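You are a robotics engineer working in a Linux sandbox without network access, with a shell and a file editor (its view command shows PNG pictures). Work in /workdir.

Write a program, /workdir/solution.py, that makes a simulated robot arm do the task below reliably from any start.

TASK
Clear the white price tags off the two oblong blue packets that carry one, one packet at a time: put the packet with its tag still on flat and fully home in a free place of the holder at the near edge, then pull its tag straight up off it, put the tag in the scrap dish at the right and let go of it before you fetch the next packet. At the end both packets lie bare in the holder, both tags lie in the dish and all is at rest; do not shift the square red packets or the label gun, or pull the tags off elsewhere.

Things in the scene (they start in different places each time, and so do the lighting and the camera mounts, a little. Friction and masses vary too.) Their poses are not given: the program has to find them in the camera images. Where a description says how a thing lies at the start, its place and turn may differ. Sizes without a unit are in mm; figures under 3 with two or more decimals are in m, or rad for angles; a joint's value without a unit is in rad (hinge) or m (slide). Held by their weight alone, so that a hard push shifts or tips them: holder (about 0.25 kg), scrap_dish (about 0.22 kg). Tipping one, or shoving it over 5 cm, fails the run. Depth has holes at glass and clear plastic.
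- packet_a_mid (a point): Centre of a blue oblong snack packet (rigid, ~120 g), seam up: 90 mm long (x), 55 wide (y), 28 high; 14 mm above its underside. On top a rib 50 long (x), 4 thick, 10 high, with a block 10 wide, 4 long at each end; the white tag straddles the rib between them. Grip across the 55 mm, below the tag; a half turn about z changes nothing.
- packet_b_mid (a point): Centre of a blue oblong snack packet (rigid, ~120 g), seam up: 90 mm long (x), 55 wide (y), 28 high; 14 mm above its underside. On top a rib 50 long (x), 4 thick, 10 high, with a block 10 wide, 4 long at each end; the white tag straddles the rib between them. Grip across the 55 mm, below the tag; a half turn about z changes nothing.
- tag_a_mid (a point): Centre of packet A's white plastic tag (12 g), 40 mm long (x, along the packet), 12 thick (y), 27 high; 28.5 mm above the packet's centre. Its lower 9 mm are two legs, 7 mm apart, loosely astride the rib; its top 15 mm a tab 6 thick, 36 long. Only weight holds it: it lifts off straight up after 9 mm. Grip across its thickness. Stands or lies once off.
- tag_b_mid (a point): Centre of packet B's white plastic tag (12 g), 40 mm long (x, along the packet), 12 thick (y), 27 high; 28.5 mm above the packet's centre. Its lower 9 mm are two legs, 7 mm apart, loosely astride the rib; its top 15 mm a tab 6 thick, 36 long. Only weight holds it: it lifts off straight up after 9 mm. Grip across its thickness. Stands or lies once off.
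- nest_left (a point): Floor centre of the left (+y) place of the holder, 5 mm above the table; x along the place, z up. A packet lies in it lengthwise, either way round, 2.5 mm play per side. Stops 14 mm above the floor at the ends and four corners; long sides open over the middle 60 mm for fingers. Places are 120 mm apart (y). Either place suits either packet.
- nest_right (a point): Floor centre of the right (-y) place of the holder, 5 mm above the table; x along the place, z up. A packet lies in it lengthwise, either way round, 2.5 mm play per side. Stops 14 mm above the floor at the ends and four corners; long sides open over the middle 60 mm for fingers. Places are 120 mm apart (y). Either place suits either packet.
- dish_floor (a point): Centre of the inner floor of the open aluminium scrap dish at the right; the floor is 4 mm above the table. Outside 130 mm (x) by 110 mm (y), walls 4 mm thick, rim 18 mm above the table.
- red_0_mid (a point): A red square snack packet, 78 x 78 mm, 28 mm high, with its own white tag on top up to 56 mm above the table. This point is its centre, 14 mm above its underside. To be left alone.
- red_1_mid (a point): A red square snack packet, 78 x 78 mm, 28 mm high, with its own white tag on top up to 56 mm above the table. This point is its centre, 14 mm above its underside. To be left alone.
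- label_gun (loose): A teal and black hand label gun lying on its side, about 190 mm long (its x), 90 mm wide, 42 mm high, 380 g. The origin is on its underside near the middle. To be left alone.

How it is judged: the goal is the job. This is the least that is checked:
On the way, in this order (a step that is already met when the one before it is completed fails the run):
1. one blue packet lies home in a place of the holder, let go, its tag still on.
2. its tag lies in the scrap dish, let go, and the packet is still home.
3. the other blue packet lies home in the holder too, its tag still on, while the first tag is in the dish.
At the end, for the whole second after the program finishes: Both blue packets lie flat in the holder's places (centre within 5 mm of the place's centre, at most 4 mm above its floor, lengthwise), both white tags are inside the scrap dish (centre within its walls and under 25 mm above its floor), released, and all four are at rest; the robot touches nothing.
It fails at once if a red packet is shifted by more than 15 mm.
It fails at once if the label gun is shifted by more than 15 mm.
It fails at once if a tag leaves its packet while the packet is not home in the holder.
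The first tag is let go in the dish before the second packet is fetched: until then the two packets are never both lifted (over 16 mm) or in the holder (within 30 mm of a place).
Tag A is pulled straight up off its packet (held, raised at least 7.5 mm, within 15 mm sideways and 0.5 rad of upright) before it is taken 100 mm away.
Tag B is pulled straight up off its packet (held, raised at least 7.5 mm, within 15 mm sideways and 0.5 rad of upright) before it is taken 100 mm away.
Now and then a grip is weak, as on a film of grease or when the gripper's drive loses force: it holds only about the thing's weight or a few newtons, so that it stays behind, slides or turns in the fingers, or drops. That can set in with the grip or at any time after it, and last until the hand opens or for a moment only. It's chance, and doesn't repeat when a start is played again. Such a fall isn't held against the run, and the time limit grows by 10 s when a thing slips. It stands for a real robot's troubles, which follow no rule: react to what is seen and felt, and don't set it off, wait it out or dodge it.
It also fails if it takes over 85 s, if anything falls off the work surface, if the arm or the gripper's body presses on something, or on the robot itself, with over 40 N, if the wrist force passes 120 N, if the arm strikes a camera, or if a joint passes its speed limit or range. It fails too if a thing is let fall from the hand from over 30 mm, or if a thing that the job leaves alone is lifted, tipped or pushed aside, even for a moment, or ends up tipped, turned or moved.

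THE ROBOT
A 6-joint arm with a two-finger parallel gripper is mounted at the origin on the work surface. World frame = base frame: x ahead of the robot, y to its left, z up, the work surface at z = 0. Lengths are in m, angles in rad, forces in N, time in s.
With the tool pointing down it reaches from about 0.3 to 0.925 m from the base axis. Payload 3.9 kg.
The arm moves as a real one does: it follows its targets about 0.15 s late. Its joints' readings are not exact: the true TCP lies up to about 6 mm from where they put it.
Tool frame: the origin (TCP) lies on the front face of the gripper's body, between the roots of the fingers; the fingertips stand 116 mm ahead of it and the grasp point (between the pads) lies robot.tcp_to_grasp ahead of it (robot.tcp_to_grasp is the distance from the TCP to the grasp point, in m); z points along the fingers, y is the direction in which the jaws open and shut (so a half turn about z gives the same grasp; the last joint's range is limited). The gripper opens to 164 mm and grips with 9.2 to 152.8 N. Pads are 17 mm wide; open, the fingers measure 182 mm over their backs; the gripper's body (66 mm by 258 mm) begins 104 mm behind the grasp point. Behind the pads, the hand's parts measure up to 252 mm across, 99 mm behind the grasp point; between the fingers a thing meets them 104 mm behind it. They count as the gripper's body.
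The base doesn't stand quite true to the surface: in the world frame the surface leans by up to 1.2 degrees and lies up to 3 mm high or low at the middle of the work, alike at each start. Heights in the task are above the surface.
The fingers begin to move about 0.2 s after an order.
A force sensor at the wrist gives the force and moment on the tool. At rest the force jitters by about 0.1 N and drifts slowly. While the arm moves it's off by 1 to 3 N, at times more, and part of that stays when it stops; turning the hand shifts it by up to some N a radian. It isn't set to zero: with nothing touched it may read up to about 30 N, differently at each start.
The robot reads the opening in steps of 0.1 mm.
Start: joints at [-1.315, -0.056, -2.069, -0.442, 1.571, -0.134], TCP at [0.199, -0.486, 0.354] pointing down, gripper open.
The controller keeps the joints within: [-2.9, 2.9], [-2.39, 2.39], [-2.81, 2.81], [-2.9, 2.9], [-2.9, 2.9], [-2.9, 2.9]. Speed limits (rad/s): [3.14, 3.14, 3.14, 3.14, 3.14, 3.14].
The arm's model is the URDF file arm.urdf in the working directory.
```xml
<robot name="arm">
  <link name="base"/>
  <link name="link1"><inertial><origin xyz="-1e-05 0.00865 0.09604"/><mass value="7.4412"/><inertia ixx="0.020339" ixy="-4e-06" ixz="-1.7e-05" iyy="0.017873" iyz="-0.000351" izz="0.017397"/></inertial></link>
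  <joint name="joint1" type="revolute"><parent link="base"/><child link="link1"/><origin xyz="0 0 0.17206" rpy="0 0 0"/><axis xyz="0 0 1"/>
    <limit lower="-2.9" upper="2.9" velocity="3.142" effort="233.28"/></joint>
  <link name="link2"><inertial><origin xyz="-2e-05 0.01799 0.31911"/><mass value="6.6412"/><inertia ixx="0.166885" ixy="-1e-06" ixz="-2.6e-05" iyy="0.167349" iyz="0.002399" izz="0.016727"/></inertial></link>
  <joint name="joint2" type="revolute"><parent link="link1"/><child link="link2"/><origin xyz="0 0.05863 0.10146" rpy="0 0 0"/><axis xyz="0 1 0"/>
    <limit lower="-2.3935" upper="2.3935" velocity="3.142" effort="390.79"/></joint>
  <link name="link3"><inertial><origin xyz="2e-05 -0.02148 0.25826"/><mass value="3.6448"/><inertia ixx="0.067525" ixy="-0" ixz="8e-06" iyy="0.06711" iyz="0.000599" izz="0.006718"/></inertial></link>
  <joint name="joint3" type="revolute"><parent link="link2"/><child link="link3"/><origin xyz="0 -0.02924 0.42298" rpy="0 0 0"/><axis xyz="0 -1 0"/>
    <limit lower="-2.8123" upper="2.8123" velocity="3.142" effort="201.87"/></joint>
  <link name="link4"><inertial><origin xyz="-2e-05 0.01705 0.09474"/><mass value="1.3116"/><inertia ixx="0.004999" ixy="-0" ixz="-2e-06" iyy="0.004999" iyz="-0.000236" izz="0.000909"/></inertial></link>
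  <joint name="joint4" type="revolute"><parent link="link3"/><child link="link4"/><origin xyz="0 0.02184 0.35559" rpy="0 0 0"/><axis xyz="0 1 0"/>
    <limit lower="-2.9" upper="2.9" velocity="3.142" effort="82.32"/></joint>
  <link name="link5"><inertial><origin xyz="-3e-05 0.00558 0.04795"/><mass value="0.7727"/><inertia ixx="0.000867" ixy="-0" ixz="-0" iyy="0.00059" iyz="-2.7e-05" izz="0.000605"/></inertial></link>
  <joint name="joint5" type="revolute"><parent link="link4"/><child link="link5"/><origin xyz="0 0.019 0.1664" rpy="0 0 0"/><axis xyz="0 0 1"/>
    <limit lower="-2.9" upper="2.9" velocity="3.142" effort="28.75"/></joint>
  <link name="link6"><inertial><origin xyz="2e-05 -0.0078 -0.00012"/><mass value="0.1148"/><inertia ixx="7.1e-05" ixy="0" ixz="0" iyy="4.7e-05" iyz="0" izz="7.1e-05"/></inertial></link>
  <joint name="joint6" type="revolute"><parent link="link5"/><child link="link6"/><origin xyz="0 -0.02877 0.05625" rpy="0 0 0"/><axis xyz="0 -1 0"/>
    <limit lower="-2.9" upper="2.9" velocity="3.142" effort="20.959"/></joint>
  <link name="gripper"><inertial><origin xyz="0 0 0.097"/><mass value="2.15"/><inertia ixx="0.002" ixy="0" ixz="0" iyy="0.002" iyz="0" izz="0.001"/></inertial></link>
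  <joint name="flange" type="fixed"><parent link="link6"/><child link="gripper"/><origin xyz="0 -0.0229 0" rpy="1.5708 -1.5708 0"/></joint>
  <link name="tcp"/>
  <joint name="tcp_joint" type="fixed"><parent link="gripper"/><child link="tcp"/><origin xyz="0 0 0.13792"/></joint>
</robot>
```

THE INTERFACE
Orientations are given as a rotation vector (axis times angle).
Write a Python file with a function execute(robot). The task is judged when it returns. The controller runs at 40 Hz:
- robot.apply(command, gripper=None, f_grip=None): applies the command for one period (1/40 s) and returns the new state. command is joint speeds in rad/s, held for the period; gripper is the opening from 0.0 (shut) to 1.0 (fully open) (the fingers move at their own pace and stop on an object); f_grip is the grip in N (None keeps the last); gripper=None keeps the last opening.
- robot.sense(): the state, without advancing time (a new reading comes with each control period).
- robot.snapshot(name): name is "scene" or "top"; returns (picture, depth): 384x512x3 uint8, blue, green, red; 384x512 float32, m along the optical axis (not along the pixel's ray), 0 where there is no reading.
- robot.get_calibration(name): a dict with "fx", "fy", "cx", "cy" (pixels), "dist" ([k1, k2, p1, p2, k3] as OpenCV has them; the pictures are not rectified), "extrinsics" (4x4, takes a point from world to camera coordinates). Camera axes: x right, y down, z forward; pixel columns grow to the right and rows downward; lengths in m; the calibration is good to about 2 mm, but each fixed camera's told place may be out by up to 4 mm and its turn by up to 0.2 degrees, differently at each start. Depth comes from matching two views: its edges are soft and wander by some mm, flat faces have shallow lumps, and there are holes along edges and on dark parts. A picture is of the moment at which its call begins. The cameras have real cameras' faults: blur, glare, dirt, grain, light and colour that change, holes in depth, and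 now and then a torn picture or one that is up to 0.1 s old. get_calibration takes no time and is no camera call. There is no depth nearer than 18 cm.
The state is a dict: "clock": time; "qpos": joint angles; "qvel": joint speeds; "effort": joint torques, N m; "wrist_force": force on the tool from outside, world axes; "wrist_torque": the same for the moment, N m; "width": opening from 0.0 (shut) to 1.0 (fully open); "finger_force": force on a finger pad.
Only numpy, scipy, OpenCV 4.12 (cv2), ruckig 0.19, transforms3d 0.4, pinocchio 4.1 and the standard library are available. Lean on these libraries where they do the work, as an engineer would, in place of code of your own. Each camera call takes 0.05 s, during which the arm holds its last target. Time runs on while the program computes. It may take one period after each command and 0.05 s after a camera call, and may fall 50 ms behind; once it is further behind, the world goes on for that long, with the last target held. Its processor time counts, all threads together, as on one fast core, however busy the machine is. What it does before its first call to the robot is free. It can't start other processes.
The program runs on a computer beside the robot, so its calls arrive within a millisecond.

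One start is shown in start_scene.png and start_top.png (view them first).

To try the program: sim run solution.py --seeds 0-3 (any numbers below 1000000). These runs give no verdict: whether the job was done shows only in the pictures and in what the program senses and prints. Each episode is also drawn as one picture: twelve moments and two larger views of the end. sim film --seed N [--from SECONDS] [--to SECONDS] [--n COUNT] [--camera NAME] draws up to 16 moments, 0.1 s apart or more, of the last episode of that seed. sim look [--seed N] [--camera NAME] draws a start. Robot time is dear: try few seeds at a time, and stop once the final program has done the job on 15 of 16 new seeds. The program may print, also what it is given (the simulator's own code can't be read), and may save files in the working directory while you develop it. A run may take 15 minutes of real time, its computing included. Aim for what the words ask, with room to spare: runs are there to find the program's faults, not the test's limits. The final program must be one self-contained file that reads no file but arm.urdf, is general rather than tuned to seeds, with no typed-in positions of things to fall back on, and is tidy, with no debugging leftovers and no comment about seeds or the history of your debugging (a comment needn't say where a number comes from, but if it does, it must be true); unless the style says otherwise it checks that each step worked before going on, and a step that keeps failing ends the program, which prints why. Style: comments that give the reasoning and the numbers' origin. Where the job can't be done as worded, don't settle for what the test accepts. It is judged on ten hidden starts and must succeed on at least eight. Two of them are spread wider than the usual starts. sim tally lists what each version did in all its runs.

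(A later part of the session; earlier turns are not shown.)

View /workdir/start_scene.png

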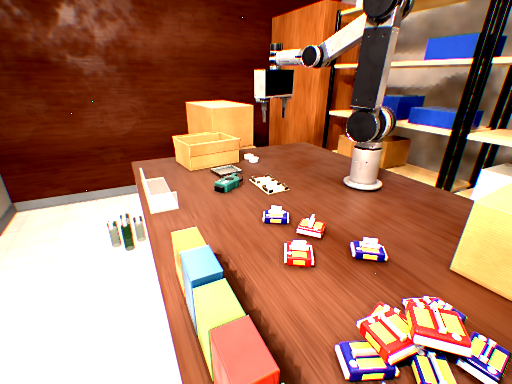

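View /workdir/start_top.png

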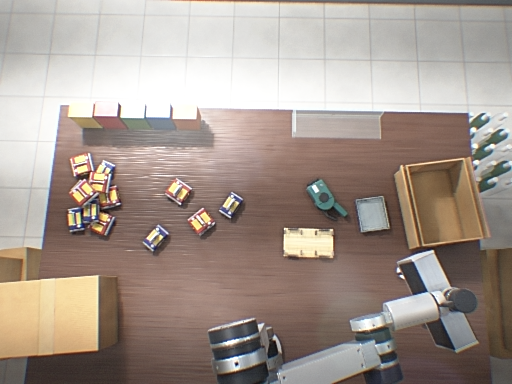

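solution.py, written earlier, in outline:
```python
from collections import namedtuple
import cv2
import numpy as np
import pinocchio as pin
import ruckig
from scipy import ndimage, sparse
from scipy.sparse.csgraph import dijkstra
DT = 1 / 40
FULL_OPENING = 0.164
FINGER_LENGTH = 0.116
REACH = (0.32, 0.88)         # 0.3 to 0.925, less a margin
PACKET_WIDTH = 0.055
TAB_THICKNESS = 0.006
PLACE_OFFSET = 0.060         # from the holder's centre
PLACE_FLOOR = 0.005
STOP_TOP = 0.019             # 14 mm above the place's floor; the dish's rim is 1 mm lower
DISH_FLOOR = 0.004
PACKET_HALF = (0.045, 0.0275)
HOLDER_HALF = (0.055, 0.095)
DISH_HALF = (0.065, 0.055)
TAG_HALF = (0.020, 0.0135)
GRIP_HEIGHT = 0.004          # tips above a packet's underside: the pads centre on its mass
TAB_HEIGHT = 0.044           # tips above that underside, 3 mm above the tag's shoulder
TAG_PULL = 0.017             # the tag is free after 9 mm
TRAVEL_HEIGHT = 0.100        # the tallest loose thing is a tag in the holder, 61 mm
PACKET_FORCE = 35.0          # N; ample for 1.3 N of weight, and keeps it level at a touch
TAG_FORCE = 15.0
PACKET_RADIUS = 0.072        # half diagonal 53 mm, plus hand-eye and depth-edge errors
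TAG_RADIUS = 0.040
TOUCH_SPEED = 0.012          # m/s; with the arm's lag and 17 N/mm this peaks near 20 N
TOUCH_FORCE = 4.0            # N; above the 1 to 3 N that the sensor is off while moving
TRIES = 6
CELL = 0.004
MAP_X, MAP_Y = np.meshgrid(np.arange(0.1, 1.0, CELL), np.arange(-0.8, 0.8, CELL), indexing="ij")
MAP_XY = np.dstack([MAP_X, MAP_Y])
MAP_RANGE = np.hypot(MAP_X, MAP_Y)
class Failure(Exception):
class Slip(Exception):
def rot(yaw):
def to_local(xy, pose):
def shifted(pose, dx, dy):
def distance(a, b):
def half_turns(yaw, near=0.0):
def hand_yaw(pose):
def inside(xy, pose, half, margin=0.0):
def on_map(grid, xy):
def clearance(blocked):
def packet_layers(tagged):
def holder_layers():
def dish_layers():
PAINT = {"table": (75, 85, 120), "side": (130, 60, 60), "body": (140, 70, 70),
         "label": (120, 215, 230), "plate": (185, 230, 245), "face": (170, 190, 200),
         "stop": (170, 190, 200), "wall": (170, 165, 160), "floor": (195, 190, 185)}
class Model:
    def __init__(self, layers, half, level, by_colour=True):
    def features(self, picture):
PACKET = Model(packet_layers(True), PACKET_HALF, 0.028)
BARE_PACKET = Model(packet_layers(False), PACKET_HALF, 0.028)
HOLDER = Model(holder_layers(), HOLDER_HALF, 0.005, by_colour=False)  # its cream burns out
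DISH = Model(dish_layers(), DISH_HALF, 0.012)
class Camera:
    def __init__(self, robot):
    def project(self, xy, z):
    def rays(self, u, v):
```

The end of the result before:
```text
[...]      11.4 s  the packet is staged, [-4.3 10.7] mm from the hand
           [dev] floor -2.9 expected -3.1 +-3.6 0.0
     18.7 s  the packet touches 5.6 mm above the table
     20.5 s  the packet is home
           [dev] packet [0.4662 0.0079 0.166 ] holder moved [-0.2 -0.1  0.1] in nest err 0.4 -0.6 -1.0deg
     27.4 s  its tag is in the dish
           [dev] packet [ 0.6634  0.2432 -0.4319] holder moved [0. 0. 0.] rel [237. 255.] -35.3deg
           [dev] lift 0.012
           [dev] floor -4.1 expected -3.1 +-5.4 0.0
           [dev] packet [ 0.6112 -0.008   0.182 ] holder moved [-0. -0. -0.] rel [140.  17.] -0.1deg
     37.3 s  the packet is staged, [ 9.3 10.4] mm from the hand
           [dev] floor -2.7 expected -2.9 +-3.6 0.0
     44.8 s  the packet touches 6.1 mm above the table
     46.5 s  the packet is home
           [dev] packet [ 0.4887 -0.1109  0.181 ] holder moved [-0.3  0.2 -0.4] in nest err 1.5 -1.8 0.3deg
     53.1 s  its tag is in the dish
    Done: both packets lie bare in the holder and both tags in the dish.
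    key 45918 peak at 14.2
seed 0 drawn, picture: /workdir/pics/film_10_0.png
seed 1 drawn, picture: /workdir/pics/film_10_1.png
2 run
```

```bash
cd /workdir; cat > k.py <<'E'
import solution as S,numpy as np,pinocchio as pin
class R:
    def sense(s):return dict(qpos=np.array([-1.315,-0.056,-2.069,-0.442,1.571,-0.134]))
a=S.Arm(R(),pin.SE3.Identity());a.model.upperPositionLimit=np.full(6,9.)
g=a.parking.copy();g[0]=0
for r in(.34,.36,.37,.38,.39,.4,.42,.5,.8,.85,.88,.9):
    print(r,[a.inverse(np.array([r,0,z,0]),g).round(2)[1:4].tolist() for z in(0,.03,.1)])
# dips in swings
for p in([.4,0],[.42,.46],[.8,.3],[.45,-.3],[.6,-.42],[.85,0]):
    g[0]=np.arctan2(p[1],p[0]);q=a.inverse(np.r_[p,.1,g[0]],g);print(p,[round(float(a.forward(a.parking+(q-a.parking)*t)[2]),3) for t in np.linspace(0,1,8)])
E
python3 k.py
```

View /workdir/pics/film_10_1.png

```text
0.34 [[0.46, -2.9, -1.79], [0.18, -2.87, -1.48], [-0.28, -2.73, -0.88]]
0.36 [[0.43, -2.84, -1.7], [0.2, -2.81, -1.44], [-0.21, -2.69, -0.92]]
0.37 [[0.42, -2.81, -1.66], [0.21, -2.78, -1.42], [-0.17, -2.67, -0.93]]
0.38 [[0.41, -2.78, -1.63], [0.22, -2.76, -1.41], [-0.14, -2.65, -0.94]]
0.39 [[0.41, -2.75, -1.59], [0.23, -2.73, -1.39], [-0.11, -2.63, -0.95]]
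0.4 [[0.41, -2.72, -1.57], [0.24, -2.7, -1.37], [-0.08, -2.61, -0.95]]
0.42 [[0.42, -2.67, -1.51], [0.26, -2.65, -1.34], [-0.03, -2.56, -0.96]]
0.5 [[0.47, -2.44, -1.34], [0.36, -2.43, -1.22], [0.15, -2.36, -0.94]]
0.8 [[0.85, -1.49, -0.77], [0.8, -1.48, -0.71], [0.7, -1.43, -0.56]]
0.85 [[0.94, -1.28, -0.65], [0.9, -1.27, -0.6], [0.81, -1.22, -0.46]]
0.88 [[1.0, -1.15, -0.58], [0.96, -1.14, -0.53], [0.88, -1.08, -0.4]]
0.9 [[1.05, -1.05, -0.53], [1.01, -1.03, -0.47], [0.93, -0.98, -0.34]]
[0.4, 0] [0.238, 0.215, 0.193, 0.172, 0.152, 0.133, 0.116, 0.1]
[0.42, 0.46] [0.238, 0.221, 0.204, 0.185, 0.165, 0.144, 0.122, 0.1]
[0.8, 0.3] [0.238, 0.237, 0.23, 0.216, 0.195, 0.169, 0.137, 0.1]
[0.45, -0.3] [0.238, 0.218, 0.197, 0.177, 0.157, 0.138, 0.119, 0.1]
[0.6, -0.42] [0.238, 0.228, 0.214, 0.197, 0.177, 0.155, 0.129, 0.1]
[0.85, 0] [0.238, 0.237, 0.229, 0.215, 0.194, 0.168, 0.137, 0.1]
```

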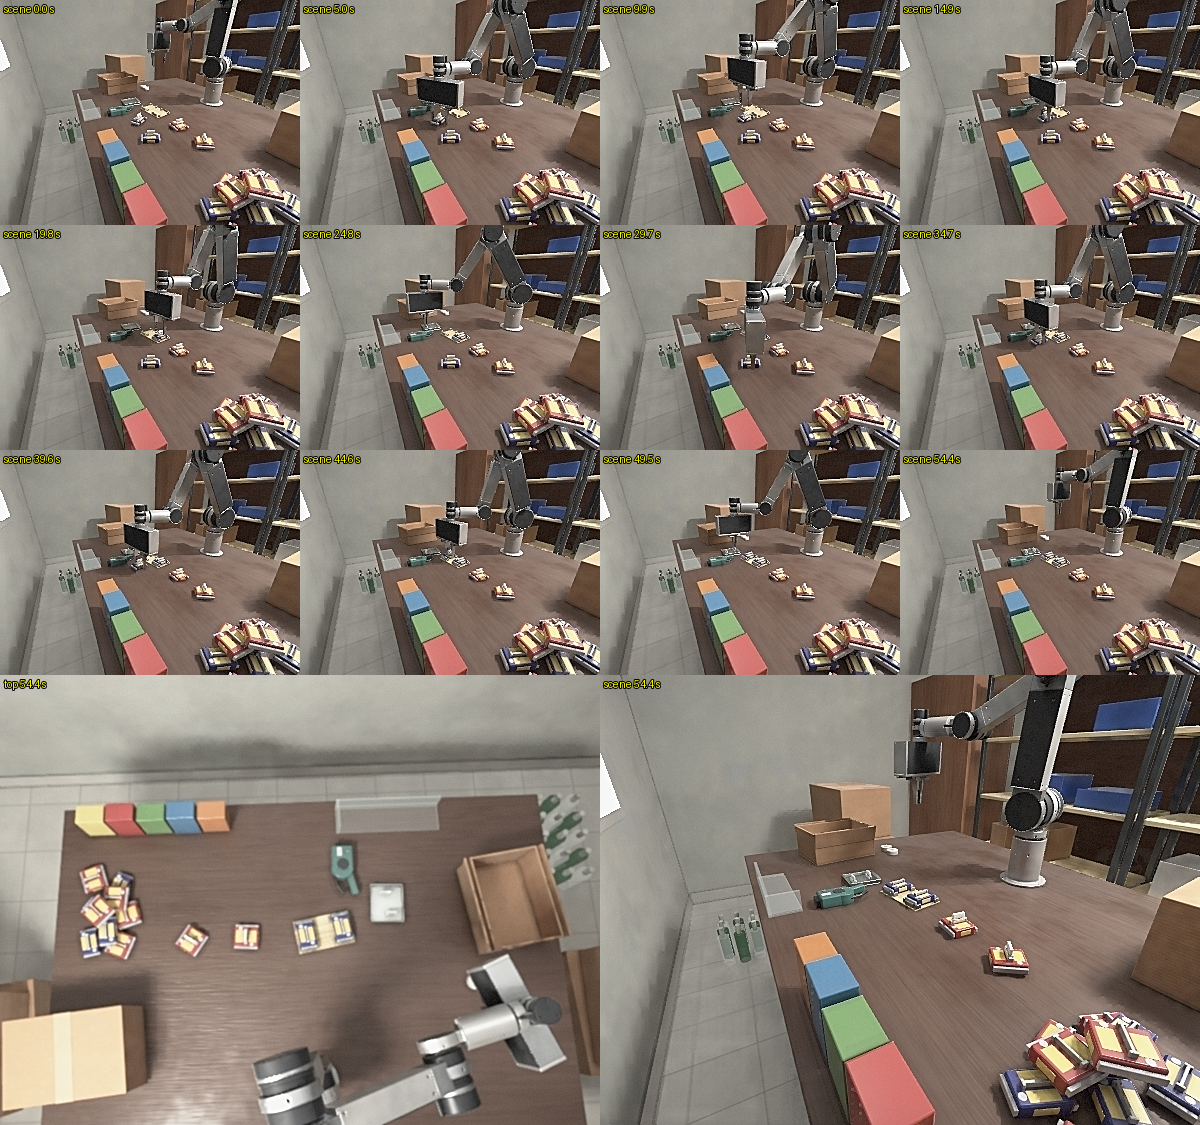

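```bash
cd /workdir; cat > lv.py <<'E'
import pickle,sys,numpy as np,cv2,pinocchio as pin
import solution as S
def load(k):
    L=pickle.load(open(f'logs/{k}.pkl','rb'));c=S.Camera.__new__(S.Camera);H,c.focal,c.centre=L['cam'];c.pose=pin.SE3(H)
    V=[]
    for t,p,h in L['views']:
        v=S.View.__new__(S.View);v.camera=c;v.picture=p;v.height=h;v.t=t;V.append(v)
    return L,V
col=lambda z,a,b:cv2.applyColorMap(np.clip(np.nan_to_num((z-a)/(b-a)*255),0,255).astype(np.uint8),cv2.COLORMAP_TURBO)
if __name__=='__main__':
    L,V=load(sys.argv[1]);rows=[];w=np.s_[55:160,75:250]
    for v in V[1:]:
        d=cv2.GaussianBlur(v.height-V[0].height,(0,0),1.5);print(v.t,np.median(abs(d[w]))*1.48)
        rows.append(np.hstack([v.plan(v.picture,.012)[w][::-1,::-1],col(d,-.012,.018)[w][::-1,::-1]]))
    cv2.imwrite('a.png',cv2.resize(np.vstack(rows[-5:]),None,fx=4,fy=4,interpolation=cv2.INTER_CUBIC))
E
python3 lv.py 45918
```

View /workdir/a.png

```text
11.3167 0.0016110725
27.3667 0.0015500512
37.25 0.0016802098
53.025 0.0016666319
```

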